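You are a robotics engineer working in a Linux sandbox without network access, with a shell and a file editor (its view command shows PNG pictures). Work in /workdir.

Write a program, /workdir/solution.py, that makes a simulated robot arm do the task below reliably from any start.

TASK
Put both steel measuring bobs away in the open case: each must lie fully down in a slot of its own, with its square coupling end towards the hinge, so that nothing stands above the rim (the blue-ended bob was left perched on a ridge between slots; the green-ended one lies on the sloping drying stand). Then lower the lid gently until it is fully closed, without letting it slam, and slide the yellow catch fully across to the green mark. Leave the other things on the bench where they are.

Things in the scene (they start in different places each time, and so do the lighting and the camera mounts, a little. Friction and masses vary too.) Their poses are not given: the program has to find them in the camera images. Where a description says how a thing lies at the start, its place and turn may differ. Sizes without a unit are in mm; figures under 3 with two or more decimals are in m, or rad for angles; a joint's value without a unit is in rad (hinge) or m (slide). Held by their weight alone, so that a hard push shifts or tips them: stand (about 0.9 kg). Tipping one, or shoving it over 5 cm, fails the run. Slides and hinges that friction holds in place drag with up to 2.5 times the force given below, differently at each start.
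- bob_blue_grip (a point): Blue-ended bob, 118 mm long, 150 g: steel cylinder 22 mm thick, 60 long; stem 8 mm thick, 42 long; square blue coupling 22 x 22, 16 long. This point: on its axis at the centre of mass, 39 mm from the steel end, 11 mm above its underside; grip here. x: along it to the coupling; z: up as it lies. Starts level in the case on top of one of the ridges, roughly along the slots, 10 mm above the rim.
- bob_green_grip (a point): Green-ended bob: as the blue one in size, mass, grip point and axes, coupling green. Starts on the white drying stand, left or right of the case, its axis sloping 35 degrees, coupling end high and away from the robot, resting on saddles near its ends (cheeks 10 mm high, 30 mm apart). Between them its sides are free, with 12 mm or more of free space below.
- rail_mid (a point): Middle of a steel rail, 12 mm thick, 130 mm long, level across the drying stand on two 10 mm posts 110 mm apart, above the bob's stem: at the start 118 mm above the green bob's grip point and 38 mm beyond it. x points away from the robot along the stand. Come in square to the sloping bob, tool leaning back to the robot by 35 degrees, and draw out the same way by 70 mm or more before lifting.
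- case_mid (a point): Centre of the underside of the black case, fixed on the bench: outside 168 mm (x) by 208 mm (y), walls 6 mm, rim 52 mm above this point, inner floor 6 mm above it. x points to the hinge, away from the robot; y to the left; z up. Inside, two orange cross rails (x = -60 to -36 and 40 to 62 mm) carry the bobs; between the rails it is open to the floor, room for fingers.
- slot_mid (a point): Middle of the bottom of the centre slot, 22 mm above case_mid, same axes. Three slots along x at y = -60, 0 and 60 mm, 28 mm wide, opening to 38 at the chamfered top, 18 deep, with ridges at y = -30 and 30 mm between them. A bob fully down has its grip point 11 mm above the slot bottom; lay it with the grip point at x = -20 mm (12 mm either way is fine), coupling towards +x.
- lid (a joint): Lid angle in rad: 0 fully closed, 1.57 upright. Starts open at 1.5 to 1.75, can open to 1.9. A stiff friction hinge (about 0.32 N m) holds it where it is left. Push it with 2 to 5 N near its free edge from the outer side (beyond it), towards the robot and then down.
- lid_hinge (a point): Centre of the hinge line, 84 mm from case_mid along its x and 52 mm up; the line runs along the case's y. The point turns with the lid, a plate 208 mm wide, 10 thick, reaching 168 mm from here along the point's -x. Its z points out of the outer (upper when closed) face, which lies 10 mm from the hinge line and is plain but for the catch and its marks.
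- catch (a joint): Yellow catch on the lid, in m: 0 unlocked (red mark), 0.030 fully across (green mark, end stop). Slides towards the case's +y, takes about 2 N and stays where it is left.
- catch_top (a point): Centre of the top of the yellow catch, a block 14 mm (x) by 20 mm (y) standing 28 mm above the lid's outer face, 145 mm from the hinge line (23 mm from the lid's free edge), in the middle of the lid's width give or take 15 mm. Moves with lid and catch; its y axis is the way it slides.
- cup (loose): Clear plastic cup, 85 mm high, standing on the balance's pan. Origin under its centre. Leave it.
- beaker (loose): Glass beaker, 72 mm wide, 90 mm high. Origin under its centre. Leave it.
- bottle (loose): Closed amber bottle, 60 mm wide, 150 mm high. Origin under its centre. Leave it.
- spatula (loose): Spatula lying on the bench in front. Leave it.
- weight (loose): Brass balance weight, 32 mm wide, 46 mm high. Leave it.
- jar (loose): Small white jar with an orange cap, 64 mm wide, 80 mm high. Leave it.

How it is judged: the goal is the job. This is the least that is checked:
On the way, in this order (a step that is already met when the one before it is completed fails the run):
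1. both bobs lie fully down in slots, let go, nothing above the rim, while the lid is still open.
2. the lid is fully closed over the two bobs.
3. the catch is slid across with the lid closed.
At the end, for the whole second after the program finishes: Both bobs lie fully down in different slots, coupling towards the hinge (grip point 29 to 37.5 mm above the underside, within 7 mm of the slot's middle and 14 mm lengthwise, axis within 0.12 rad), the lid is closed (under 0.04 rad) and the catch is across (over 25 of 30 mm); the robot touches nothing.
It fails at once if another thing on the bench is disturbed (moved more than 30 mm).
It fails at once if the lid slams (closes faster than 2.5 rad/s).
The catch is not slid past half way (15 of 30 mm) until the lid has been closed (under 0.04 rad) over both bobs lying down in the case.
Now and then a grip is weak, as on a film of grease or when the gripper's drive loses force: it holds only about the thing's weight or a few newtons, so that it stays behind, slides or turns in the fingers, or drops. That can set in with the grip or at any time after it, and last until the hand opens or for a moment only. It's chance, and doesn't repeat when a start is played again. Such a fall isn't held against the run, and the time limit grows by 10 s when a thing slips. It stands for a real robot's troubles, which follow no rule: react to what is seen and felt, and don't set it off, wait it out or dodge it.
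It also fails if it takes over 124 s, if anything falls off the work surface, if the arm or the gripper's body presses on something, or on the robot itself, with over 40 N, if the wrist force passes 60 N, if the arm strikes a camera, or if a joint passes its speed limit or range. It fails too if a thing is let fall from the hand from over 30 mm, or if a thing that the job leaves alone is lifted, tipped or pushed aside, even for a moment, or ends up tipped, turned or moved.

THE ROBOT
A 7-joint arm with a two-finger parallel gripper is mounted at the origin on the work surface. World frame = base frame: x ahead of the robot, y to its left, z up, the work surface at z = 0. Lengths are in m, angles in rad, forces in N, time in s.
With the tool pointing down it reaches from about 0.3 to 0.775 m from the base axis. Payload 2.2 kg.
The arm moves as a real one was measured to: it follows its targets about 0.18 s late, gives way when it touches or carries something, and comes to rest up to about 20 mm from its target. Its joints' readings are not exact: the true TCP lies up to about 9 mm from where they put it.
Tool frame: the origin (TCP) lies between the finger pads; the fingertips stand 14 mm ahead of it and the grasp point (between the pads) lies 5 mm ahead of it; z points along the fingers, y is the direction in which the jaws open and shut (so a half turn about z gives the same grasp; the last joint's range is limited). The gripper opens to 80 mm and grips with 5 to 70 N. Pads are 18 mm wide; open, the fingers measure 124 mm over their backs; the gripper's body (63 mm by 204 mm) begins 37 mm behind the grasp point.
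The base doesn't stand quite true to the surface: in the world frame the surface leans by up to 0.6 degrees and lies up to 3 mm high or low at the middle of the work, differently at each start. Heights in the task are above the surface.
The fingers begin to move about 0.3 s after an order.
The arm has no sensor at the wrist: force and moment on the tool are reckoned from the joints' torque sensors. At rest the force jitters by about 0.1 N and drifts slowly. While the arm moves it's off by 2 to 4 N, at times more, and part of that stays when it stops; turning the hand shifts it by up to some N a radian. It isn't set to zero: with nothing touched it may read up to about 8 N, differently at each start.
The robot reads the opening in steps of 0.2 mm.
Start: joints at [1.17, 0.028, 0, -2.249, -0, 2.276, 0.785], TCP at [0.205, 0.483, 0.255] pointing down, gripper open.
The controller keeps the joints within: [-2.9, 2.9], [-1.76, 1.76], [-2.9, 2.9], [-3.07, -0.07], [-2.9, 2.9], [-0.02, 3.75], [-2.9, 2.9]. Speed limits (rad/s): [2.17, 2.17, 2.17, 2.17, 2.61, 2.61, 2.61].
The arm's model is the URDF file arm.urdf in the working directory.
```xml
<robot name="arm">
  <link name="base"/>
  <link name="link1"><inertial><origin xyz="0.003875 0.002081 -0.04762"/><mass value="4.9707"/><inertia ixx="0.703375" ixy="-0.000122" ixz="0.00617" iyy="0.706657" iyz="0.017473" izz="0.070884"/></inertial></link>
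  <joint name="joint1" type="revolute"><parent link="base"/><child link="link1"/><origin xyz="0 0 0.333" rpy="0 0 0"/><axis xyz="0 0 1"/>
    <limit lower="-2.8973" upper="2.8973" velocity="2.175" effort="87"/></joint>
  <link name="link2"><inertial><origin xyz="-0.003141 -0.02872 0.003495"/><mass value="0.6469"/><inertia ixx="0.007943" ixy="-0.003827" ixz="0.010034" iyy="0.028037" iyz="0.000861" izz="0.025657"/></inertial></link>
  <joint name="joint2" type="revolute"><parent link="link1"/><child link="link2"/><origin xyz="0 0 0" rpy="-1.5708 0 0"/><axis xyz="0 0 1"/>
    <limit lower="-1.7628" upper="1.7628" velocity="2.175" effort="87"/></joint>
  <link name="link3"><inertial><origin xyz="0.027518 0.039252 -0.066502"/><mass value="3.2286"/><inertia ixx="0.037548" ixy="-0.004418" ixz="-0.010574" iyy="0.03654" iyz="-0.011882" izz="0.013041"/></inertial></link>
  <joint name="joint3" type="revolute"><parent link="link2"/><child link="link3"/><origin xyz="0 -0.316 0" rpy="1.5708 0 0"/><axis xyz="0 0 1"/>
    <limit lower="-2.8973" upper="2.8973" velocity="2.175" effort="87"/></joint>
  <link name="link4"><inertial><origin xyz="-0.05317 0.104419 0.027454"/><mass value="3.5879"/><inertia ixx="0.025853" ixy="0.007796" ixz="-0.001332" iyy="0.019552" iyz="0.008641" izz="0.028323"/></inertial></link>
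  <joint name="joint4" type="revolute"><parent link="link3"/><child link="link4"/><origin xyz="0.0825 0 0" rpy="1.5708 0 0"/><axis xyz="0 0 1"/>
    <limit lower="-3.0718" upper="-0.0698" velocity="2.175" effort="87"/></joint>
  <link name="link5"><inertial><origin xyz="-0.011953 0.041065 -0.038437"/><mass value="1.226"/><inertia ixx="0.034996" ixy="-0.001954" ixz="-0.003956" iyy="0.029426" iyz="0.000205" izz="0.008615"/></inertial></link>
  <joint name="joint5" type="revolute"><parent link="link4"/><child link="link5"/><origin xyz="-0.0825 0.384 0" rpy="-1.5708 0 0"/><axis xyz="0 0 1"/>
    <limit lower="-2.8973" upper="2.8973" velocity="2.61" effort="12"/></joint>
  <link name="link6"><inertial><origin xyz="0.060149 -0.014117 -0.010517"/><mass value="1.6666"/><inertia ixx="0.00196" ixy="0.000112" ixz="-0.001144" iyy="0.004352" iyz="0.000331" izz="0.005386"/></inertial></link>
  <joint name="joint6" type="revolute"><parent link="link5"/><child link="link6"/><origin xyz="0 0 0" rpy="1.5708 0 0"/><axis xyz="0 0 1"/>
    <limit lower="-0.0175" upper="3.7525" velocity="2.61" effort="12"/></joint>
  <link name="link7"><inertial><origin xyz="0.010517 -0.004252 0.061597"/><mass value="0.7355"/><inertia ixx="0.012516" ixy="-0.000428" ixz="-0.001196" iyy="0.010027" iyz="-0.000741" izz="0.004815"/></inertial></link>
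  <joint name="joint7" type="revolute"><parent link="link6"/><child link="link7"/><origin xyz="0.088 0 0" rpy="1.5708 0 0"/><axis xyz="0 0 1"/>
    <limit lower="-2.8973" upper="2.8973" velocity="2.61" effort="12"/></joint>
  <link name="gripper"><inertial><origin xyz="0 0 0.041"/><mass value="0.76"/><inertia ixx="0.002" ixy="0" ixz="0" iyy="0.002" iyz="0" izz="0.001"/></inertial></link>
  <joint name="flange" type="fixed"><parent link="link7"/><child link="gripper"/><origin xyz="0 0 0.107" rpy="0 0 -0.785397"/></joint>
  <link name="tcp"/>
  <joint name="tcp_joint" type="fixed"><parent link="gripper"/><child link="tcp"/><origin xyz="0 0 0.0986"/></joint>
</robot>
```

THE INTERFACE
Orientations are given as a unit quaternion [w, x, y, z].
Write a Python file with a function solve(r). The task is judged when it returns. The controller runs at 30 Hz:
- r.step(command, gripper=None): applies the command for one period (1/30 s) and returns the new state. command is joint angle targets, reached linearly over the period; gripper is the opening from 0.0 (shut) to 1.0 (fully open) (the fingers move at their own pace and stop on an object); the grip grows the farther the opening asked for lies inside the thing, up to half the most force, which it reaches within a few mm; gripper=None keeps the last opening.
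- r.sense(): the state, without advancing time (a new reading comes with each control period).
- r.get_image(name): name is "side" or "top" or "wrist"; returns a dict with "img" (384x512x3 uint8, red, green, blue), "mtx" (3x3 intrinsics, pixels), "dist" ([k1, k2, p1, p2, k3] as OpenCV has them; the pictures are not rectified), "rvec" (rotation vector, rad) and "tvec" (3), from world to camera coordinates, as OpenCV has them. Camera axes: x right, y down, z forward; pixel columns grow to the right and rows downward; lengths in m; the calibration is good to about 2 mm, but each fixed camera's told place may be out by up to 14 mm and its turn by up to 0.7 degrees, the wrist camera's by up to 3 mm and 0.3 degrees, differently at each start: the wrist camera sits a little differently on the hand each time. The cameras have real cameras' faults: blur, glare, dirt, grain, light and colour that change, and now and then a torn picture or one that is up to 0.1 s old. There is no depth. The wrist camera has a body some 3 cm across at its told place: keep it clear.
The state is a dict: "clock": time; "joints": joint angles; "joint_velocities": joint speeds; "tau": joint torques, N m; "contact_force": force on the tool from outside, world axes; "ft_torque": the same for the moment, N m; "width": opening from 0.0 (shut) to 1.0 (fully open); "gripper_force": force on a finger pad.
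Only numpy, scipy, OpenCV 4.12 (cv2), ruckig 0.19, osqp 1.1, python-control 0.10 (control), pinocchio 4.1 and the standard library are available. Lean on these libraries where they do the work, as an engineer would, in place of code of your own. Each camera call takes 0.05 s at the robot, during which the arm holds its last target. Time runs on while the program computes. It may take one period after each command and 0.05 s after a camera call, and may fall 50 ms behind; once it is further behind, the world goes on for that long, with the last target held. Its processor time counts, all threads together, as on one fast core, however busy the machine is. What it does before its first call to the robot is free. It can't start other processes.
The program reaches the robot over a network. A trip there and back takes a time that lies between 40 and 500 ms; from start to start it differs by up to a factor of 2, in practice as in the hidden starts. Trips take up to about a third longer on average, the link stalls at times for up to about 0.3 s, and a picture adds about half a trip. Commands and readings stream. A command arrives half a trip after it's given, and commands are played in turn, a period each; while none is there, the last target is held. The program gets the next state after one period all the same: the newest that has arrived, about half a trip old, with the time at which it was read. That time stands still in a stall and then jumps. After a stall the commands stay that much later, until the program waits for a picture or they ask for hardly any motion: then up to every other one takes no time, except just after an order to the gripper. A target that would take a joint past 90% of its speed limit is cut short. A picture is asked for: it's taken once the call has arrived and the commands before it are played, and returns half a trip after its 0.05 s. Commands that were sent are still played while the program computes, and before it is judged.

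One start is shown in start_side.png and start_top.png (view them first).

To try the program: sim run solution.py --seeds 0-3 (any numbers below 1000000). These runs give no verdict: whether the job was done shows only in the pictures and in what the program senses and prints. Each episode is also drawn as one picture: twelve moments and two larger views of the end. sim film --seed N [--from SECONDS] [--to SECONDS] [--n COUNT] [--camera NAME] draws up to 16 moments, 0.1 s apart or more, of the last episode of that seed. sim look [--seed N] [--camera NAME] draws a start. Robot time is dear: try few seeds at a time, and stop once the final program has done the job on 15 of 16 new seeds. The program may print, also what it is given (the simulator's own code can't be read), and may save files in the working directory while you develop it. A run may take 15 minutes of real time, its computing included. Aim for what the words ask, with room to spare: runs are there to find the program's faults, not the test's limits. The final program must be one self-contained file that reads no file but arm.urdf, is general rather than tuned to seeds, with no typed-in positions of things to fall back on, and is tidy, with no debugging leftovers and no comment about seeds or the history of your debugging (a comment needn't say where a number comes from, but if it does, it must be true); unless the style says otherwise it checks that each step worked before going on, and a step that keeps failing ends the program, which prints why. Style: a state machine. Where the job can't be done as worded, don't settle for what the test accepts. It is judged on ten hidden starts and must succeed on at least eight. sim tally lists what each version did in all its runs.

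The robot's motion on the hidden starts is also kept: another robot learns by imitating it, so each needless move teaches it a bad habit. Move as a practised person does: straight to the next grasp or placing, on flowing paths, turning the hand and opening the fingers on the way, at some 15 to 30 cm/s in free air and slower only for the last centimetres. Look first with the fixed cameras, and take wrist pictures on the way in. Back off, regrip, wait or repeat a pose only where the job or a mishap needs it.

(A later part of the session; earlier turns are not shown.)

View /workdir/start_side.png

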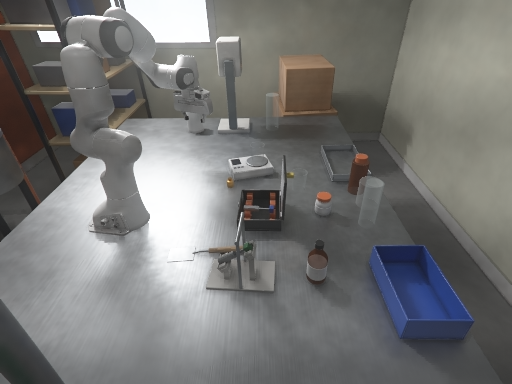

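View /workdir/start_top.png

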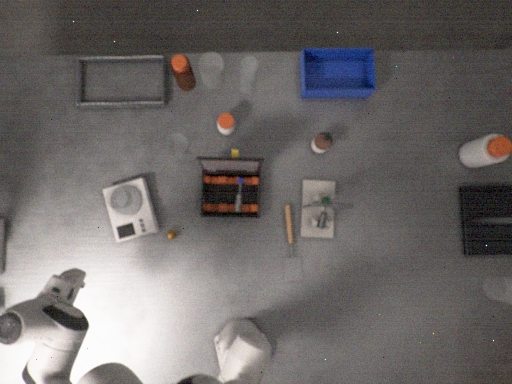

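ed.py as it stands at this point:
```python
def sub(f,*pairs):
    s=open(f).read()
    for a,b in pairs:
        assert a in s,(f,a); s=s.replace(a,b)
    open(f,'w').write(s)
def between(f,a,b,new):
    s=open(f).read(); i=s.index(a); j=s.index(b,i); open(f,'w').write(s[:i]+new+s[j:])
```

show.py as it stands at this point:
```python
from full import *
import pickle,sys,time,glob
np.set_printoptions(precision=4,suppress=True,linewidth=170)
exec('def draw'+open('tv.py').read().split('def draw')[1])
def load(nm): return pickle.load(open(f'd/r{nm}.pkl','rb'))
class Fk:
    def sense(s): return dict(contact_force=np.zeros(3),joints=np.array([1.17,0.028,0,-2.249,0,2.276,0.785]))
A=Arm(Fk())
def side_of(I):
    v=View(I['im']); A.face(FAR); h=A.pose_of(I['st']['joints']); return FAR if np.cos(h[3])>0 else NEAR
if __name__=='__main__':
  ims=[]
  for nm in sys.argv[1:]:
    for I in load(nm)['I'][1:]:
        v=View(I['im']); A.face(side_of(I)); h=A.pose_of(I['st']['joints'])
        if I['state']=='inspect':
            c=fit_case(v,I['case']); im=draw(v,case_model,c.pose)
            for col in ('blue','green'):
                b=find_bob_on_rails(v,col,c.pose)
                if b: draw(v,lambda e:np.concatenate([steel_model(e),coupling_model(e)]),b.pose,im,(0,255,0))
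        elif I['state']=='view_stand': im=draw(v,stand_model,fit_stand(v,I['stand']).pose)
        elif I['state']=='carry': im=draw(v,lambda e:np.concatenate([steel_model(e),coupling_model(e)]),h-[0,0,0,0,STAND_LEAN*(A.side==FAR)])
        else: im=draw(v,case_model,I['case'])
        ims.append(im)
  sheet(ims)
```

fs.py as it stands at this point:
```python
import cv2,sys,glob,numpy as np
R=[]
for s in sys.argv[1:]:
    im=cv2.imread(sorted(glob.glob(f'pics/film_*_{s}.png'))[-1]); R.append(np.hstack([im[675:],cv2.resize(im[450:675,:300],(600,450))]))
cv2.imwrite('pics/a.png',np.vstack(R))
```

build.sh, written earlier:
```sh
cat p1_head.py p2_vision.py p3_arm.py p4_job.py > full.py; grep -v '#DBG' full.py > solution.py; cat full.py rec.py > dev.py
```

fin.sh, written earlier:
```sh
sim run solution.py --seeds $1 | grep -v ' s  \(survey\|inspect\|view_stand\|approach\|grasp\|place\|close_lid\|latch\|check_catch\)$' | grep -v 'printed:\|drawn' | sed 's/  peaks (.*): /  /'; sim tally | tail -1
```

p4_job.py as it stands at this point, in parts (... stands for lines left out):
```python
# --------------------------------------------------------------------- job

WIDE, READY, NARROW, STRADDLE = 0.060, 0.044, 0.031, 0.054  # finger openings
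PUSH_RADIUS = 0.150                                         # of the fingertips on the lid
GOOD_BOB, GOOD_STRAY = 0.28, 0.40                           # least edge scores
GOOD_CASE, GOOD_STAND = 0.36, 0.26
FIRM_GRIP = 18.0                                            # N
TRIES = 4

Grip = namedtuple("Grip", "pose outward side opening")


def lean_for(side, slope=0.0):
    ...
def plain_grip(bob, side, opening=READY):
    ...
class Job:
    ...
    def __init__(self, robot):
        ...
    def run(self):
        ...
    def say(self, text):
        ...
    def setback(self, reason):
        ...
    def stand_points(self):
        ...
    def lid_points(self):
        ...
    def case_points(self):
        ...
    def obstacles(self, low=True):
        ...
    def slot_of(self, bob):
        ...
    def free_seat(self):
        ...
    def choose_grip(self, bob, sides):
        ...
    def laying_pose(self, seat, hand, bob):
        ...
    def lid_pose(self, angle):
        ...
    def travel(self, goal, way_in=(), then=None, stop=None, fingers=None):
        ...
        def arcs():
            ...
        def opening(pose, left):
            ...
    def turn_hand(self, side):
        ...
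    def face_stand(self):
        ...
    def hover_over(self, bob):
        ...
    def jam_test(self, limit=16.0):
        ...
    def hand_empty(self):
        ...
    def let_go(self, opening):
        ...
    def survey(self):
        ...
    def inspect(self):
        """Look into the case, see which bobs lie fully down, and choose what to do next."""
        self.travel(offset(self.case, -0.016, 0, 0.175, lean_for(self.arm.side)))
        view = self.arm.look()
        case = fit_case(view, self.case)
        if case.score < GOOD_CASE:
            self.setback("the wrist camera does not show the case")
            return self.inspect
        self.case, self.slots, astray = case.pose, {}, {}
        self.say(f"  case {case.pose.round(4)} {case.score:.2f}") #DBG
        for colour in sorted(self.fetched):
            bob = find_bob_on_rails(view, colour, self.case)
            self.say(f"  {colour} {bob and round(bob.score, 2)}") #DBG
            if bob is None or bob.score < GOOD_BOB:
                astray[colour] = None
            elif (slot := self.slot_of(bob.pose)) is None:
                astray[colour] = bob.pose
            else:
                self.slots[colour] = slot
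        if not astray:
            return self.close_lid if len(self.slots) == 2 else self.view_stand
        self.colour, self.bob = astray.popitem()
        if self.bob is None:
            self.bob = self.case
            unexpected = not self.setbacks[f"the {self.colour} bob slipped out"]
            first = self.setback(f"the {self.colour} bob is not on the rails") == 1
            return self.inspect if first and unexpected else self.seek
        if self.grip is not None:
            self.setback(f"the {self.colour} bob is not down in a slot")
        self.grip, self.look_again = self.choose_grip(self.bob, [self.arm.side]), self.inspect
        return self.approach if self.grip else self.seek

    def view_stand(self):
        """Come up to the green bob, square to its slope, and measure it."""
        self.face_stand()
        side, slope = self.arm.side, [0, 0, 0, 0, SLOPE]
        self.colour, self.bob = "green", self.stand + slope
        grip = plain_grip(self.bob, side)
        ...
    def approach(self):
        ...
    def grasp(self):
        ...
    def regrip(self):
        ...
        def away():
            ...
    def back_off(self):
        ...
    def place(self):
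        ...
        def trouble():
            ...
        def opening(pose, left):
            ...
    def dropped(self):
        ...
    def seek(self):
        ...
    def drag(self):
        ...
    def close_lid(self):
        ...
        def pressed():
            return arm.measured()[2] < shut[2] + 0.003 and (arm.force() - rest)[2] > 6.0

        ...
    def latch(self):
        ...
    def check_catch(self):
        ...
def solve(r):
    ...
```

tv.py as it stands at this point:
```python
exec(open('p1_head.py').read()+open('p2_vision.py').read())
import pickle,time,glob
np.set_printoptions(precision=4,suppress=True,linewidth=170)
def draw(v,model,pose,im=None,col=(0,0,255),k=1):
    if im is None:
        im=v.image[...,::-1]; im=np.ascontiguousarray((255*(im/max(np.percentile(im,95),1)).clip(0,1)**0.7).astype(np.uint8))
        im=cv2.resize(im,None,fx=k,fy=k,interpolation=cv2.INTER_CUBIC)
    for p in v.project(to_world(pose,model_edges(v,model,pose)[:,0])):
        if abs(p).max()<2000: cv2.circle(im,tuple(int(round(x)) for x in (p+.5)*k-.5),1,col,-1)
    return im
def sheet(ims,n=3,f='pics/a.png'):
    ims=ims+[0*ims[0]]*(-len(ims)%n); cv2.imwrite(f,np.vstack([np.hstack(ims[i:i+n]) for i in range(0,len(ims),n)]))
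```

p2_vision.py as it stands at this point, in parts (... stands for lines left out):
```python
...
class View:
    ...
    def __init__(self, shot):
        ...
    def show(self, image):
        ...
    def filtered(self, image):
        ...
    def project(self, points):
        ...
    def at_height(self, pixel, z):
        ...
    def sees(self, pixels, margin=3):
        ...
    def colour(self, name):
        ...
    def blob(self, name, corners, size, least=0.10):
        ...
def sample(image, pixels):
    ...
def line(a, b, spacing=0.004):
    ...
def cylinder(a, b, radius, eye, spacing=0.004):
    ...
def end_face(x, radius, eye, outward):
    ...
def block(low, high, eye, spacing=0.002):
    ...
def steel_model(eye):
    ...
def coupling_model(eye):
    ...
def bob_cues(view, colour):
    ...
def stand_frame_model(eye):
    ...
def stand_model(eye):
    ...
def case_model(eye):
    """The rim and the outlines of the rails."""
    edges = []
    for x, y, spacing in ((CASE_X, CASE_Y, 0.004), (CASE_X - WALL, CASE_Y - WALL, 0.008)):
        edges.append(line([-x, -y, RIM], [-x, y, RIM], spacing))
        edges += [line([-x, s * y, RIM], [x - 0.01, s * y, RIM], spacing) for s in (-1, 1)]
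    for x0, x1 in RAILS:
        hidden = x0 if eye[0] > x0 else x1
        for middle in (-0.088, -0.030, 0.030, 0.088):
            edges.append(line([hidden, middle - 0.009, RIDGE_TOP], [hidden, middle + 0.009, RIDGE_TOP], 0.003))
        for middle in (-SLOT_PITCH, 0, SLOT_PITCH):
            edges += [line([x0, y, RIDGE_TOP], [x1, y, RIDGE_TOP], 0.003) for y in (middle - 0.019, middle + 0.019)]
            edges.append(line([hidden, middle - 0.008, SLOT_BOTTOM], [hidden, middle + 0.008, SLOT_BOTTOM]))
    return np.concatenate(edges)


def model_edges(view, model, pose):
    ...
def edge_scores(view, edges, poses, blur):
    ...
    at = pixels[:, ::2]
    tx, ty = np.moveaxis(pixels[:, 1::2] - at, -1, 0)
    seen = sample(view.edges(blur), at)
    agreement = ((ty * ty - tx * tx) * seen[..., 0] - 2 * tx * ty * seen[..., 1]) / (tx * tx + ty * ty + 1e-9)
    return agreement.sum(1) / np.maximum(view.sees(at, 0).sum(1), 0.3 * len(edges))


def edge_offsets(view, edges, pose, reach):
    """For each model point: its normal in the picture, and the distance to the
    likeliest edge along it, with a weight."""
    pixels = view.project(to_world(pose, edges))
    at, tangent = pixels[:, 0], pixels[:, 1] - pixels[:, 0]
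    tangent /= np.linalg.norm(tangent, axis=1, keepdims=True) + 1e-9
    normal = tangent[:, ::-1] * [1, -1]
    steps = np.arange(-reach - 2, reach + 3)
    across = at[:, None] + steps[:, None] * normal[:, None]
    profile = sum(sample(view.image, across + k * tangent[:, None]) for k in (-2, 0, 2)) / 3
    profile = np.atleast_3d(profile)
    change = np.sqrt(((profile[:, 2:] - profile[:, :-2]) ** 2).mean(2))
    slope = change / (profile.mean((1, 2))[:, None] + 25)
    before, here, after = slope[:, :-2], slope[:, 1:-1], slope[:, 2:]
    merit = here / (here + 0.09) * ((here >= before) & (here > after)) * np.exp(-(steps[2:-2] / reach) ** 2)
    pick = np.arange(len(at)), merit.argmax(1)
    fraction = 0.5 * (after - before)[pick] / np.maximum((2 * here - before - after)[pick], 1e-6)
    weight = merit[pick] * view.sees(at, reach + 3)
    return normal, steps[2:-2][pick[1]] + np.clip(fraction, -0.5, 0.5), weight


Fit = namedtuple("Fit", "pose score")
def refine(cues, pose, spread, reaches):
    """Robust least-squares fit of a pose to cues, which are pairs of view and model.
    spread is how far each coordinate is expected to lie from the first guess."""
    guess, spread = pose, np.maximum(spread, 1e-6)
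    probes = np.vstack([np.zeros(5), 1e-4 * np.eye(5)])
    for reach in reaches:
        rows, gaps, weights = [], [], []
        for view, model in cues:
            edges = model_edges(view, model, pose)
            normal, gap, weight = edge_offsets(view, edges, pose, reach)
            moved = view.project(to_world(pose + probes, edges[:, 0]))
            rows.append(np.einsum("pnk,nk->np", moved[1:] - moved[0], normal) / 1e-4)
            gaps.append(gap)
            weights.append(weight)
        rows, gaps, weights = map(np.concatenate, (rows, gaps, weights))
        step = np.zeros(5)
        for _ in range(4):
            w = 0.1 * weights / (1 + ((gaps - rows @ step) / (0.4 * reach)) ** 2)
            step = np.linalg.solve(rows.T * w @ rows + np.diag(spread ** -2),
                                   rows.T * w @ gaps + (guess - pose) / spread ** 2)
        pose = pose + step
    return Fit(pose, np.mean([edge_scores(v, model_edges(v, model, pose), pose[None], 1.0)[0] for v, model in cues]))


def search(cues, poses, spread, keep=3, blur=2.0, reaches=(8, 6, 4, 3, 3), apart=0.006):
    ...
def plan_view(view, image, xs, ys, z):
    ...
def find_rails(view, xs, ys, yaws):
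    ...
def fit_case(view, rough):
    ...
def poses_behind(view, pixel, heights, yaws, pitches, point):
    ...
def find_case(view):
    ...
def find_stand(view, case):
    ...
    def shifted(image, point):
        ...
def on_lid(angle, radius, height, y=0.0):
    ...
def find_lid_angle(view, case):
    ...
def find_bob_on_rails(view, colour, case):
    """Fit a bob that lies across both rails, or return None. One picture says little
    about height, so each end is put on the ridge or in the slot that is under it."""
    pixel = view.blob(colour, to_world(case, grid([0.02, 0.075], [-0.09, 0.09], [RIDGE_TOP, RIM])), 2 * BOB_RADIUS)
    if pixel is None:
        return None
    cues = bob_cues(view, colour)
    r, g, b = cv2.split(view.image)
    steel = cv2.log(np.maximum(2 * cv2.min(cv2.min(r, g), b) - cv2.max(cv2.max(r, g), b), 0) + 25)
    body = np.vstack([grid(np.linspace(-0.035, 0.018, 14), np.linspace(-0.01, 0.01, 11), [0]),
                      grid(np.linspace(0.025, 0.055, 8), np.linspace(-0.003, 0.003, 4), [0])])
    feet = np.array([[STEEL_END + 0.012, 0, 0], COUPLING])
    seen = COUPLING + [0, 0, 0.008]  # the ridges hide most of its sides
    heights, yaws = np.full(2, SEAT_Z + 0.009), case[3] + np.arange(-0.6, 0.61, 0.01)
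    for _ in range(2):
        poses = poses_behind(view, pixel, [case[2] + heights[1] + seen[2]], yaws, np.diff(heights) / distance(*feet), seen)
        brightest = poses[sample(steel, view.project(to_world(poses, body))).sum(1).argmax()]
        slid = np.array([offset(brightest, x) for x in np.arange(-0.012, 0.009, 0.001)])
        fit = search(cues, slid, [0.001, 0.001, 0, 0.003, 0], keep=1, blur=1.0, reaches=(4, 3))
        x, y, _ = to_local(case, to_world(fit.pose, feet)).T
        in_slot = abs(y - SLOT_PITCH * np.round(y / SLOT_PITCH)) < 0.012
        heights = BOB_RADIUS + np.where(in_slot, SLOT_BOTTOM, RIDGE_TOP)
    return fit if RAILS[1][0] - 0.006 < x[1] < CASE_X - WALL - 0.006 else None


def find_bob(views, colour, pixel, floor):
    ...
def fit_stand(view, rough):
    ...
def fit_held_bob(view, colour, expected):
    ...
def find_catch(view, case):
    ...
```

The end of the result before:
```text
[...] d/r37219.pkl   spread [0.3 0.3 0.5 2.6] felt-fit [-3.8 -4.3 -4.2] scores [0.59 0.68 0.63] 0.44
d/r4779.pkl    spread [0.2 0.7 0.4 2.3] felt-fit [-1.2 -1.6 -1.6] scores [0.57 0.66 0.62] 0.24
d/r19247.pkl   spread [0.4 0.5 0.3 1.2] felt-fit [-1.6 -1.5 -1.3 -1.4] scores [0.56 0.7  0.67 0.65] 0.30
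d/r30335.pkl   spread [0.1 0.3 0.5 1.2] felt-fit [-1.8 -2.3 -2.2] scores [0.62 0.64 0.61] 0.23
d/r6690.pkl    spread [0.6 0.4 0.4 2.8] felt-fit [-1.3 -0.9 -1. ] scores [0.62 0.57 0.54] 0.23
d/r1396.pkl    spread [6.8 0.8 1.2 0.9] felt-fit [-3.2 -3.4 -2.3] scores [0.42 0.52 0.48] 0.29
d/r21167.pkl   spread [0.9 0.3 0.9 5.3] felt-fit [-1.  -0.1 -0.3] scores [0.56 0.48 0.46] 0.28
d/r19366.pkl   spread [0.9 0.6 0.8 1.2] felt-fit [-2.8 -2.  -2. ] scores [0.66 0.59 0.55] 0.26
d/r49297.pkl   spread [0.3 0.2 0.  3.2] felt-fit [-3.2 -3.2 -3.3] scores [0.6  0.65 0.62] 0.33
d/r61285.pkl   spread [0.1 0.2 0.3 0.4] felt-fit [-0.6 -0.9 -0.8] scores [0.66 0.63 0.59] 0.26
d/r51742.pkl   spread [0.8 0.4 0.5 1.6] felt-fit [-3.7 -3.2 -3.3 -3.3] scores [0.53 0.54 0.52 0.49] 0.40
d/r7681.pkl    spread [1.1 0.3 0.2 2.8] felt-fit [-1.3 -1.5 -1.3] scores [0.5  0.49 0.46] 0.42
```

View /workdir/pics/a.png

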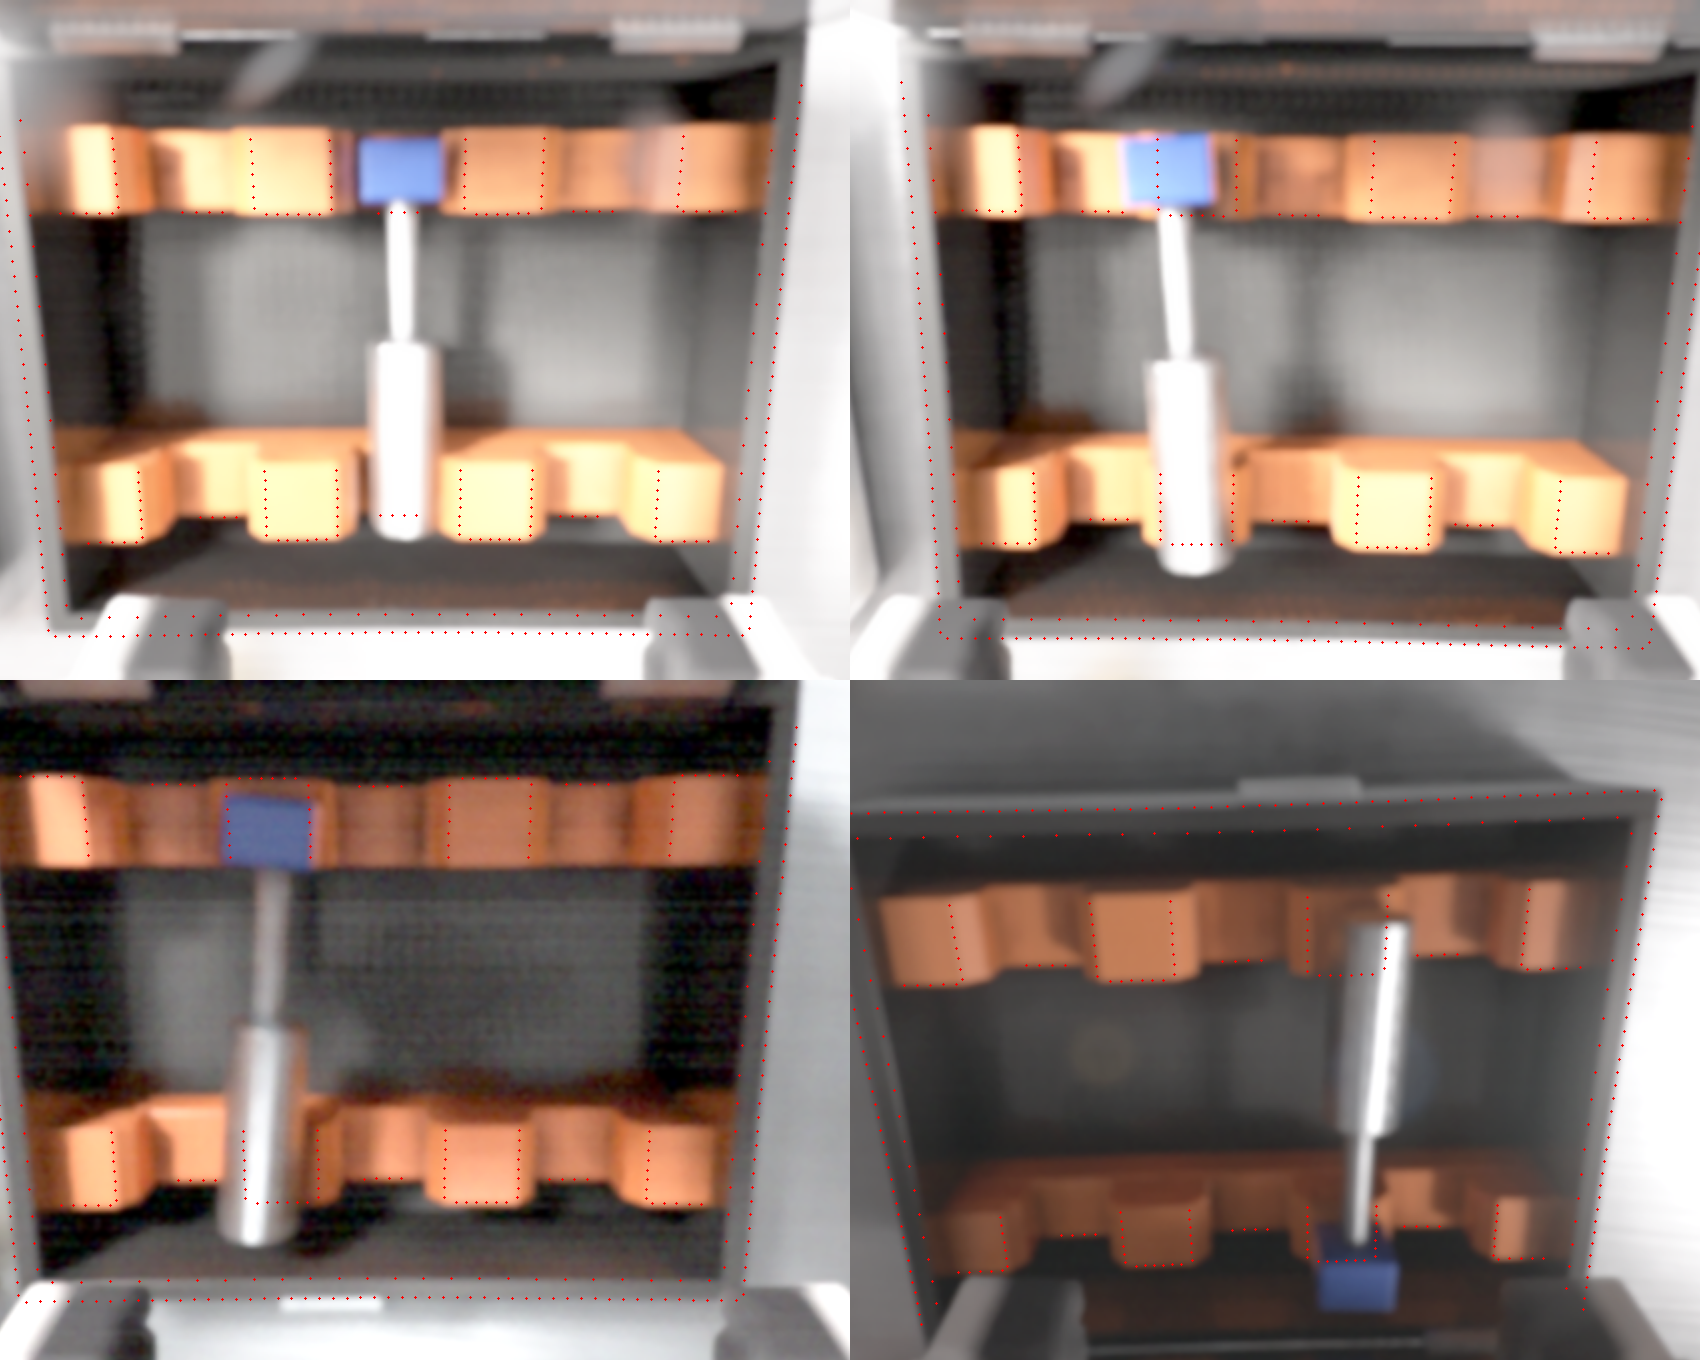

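```bash
cd /workdir && python3 - <<'E'
from ed import *
sub('p4_job.py',('shut[2] + 0.003','shut[2] + 0.006'),('GOOD_CASE, GOOD_STAND = 0.36','GOOD_CASE, GOOD_STAND = 0.30'))
sub('p2_vision.py',('"""The rim and the outlines of the rails."""','"""The rim, the outlines of the rails and the edges of their ridges."""'))
E
sh build.sh; cat > bs.py <<'E'
from show import *
import os
def w(f):
    d=pickle.load(open(f,'rb')); out=[]
    for k,I in enumerate([i for i in d['I'] if i['state']=='inspect']):
        v=View(I['im']); c=fit_case(v,I['case']).pose
        for col in('blue','green'):
            b=find_bob_on_rails(v,col,c)
            if b:
                parts=[edge_scores(u,model_edges(u,m,b.pose),b.pose[None],1.0)[0] for u,m in bob_cues(v,col)]
                im=draw(v,lambda e:np.concatenate([steel_model(e),coupling_model(e)]),b.pose,k=2); u,y=np.clip(v.project(offset(b.pose,0.02)[:3]),[75,130],[437,254]).astype(int)*2
                out.append((b.score,f,k,col,np.round(parts,2),(to_local(c,b.pose[:3])*1e3).round(1),round(b.pose[3]-c[3],2),im[y-260:y+260,u-150:u+150]))
    return out
if __name__=='__main__':
    from multiprocessing import Pool
    R=sorted(sum(Pool(4).map(w,glob.glob('d/r*.pkl')),[]),key=lambda r:r[0]); print(len(R),np.mean([r[0] for r in R]))
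    for r in R[:12]: print('%.2f'%r[0],*r[1:-1])
    sheet([r[-1] for r in R[:12]],6)
E
OMP_NUM_THREADS=1 python3 bs.py
```

View /workdir/pics/a.png

```text
160 0.4957635032660138
0.12 d/r19247.pkl 1 blue [0.17 0.06] [-7.  38.2 33. ] -0.6
0.15 d/r7679.pkl 2 green [0.3  0.01] [ 11.1 102.5  33. ] -0.6
0.22 d/r51742.pkl 0 blue [0.19 0.26] [-23.6  35.1  51. ] -0.11
0.25 d/r51742.pkl 1 blue [0.19 0.31] [-22.7  35.   51. ] -0.11
0.34 d/r21651.pkl 0 blue [0.37 0.31] [-13.2  35.3  51. ] -0.05
0.35 d/r51742.pkl 2 blue [0.26 0.44] [-19.7  -0.7  33. ] -0.03
0.36 d/r191.pkl 0 blue [0.12 0.59] [-16.7 -31.7  51. ] -0.04
0.36 d/r21167.pkl 2 blue [0.26 0.46] [-20.6  -1.   33. ] -0.0
0.37 d/r21167.pkl 1 blue [0.26 0.49] [-20.6   0.2  33. ] -0.03
0.38 d/r1396.pkl 0 blue [0.26 0.5 ] [-11.7 -28.7  51. ] 0.05
0.38 d/r49297.pkl 2 blue [0.21 0.55] [-18.9   7.3  33. ] -0.06
0.39 d/r21167.pkl 2 green [0.23 0.54] [-18.2 -61.9  33. ] 0.0
```

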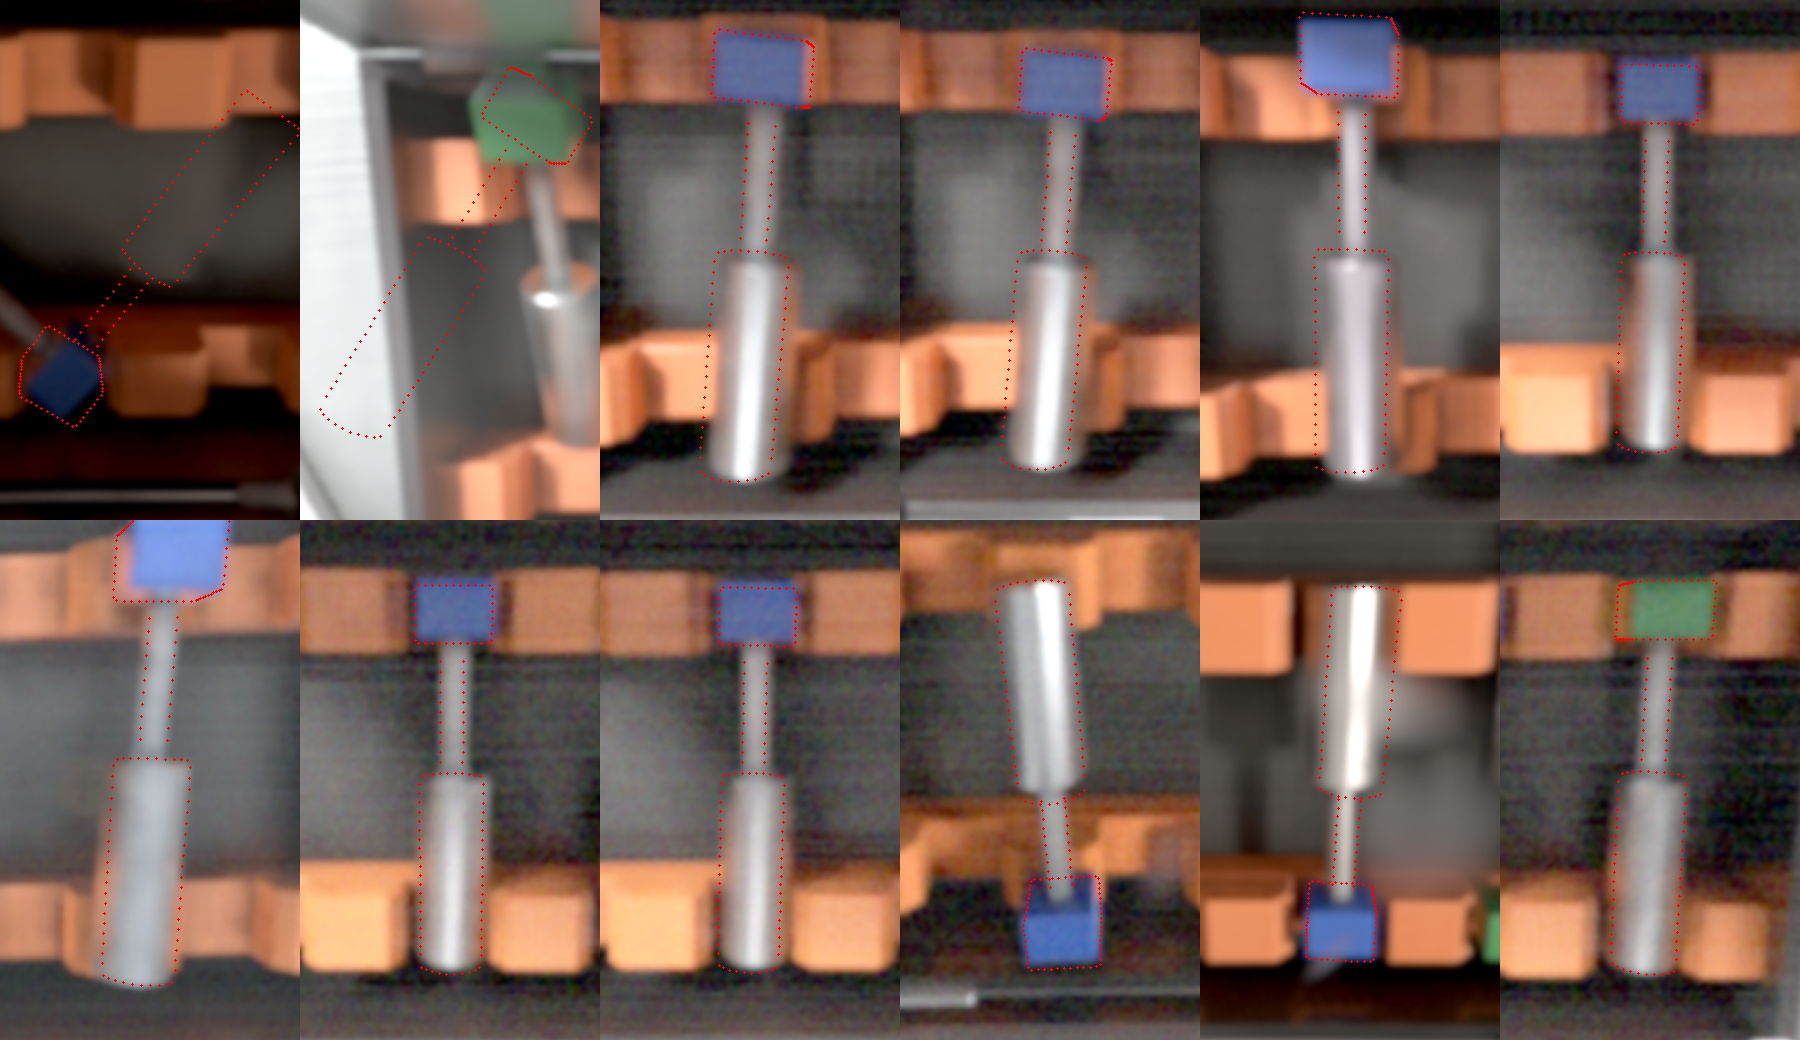

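```bash
cd /workdir && python3 - <<'E'
from ed import *
sub('p2_vision.py',('''    return fit if RAILS[1][0] - 0.006 < x[1] < CASE_X - WALL - 0.006 else None''',
'''    if not RAILS[1][0] - 0.006 < x[1] < CASE_X - WALL - 0.006:
        return None
    return Fit(fit.pose, edge_score(view, steel_model, fit.pose))'''),
('''    """Fit a bob that lies across both rails, or return None. One picture says little
    about height, so each end is put on the ridge or in the slot that is under it."""''',
'''    """Fit a bob that lies across both rails, scored by its steel, or return None. One picture
    says little about height, so each end is put on the ridge or in the slot that is under it."""'''),
('''np.mean([edge_scores(v, model_edges(v, model, pose), pose[None], 1.0)[0] for v, model in cues])''','np.mean([edge_score(view, model, pose) for view, model in cues])'),
('''def edge_offsets(''','''def edge_score(view, model, pose):
    return edge_scores(view, model_edges(view, model, pose), pose[None], 1.0)[0]


def edge_offsets('''))
sub('p4_job.py',('GOOD_BOB, GOOD_STRAY = 0.28, 0.40                           #','GOOD_STEEL, GOOD_BOB, GOOD_STRAY = 0.17, 0.28, 0.40         #'),
('if bob is None or bob.score < GOOD_BOB:','if bob is None or bob.score < GOOD_STEEL:'))
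E
sh build.sh; OMP_NUM_THREADS=1 python3 bs.py | head -7; OMP_NUM_THREADS=1 python3 - <<'E'
from show import *
S=[]
for f in glob.glob('d/r*.pkl'):
    d=pickle.load(open(f,'rb'))
    for I in d['I']:
        if I['state']=='view_stand':
            v=View(I['im']); s=fit_stand(v,I['stand']); b=refine(bob_cues(v,"green"), s.pose+[0,0,0,0,SLOPE], [0.003, 0.003, 0.003, 0.05, 0.02], (6, 4, 3)); S.append((round(s.score,2),round(b.score,2),f[3:-4]))
print([tuple(map(str,s)) for s in sorted(S)[:10]])
E
sh fin.sh 3004-3005
```

```text
160 0.5973137619504526
0.01 d/r7679.pkl 2 green [0.3  0.01] [ 11.1 102.5  33. ] -0.6
0.06 d/r19247.pkl 1 blue [0.17 0.06] [-7.  38.2 33. ] -0.6
0.26 d/r51742.pkl 0 blue [0.19 0.26] [-23.6  35.1  51. ] -0.11
0.31 d/r21651.pkl 0 blue [0.37 0.31] [-13.2  35.3  51. ] -0.05
0.31 d/r51742.pkl 1 blue [0.19 0.31] [-22.7  35.   51. ] -0.11
0.39 d/r21167.pkl 0 blue [0.56 0.39] [-22.1  31.2  51. ] 0.01
[('0.38', '0.6', '1396'), ('0.39', '0.59', '4779'), ('0.4', '0.58', '4779'), ('0.42', '0.64', '49297'), ('0.42', '0.65', '13193'), ('0.44', '0.58', '6690'), ('0.44', '0.62', '4938'), ('0.46', '0.57', '40540'), ('0.46', '0.63', '8102'), ('0.46', '0.66', '14629')]
seed 3004: ran (31.23 s, 0.98 s of it while the program computed)
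  {'wrist_N': 11.58, 'joint_speed': 0.61}
     29.7 s  done: both bobs are in the case, the lid is closed and the catch is across
seed 3005: ran (28.76 s, 1.04 s of it while the program computed)
  {'wrist_N': 15.35, 'joint_speed': 0.61}
     27.4 s  done: both bobs are in the case, the lid is closed and the catch is across
2 run
version 27, solution.py as it stands: 2 runs, on seeds 3004-3005; peak wrist force 15 N, highest fall 0 mm, largest shift of a thing to be left alone 0 mm
```

```bash
cd /workdir && md5sum solution.py; sh fin.sh 4000-4003; python3 fs.py 4000 4001 4002 4003
```

View /workdir/pics/a.png

```text
47a2fbcabf275058afc40cc5ca82aa9c  solution.py
seed 4000: ran (28.97 s, 0.98 s of it while the program computed)
  {'wrist_N': 14.24, 'joint_speed': 0.61}
     27.5 s  done: both bobs are in the case, the lid is closed and the catch is across
seed 4001: ran (30.57 s, 1.04 s of it while the program computed)
  {'wrist_N': 16.69, 'joint_speed': 0.61}
     29.1 s  done: both bobs are in the case, the lid is closed and the catch is across
seed 4002: ran (27.94 s, 1.02 s of it while the program computed)
  {'wrist_N': 13.66, 'joint_speed': 0.63}
     26.5 s  done: both bobs are in the case, the lid is closed and the catch is across
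seed 4003: ran (28.28 s, 0.93 s of it while the program computed)
  {'wrist_N': 11.68, 'joint_speed': 0.6}
     26.9 s  done: both bobs are in the case, the lid is closed and the catch is across
4 run
version 27, solution.py as it stands: 6 runs, on seeds 3004-3005,4000-4003; peak wrist force 17 N, highest fall 0 mm, largest shift of a thing to be left alone 0 mm
```

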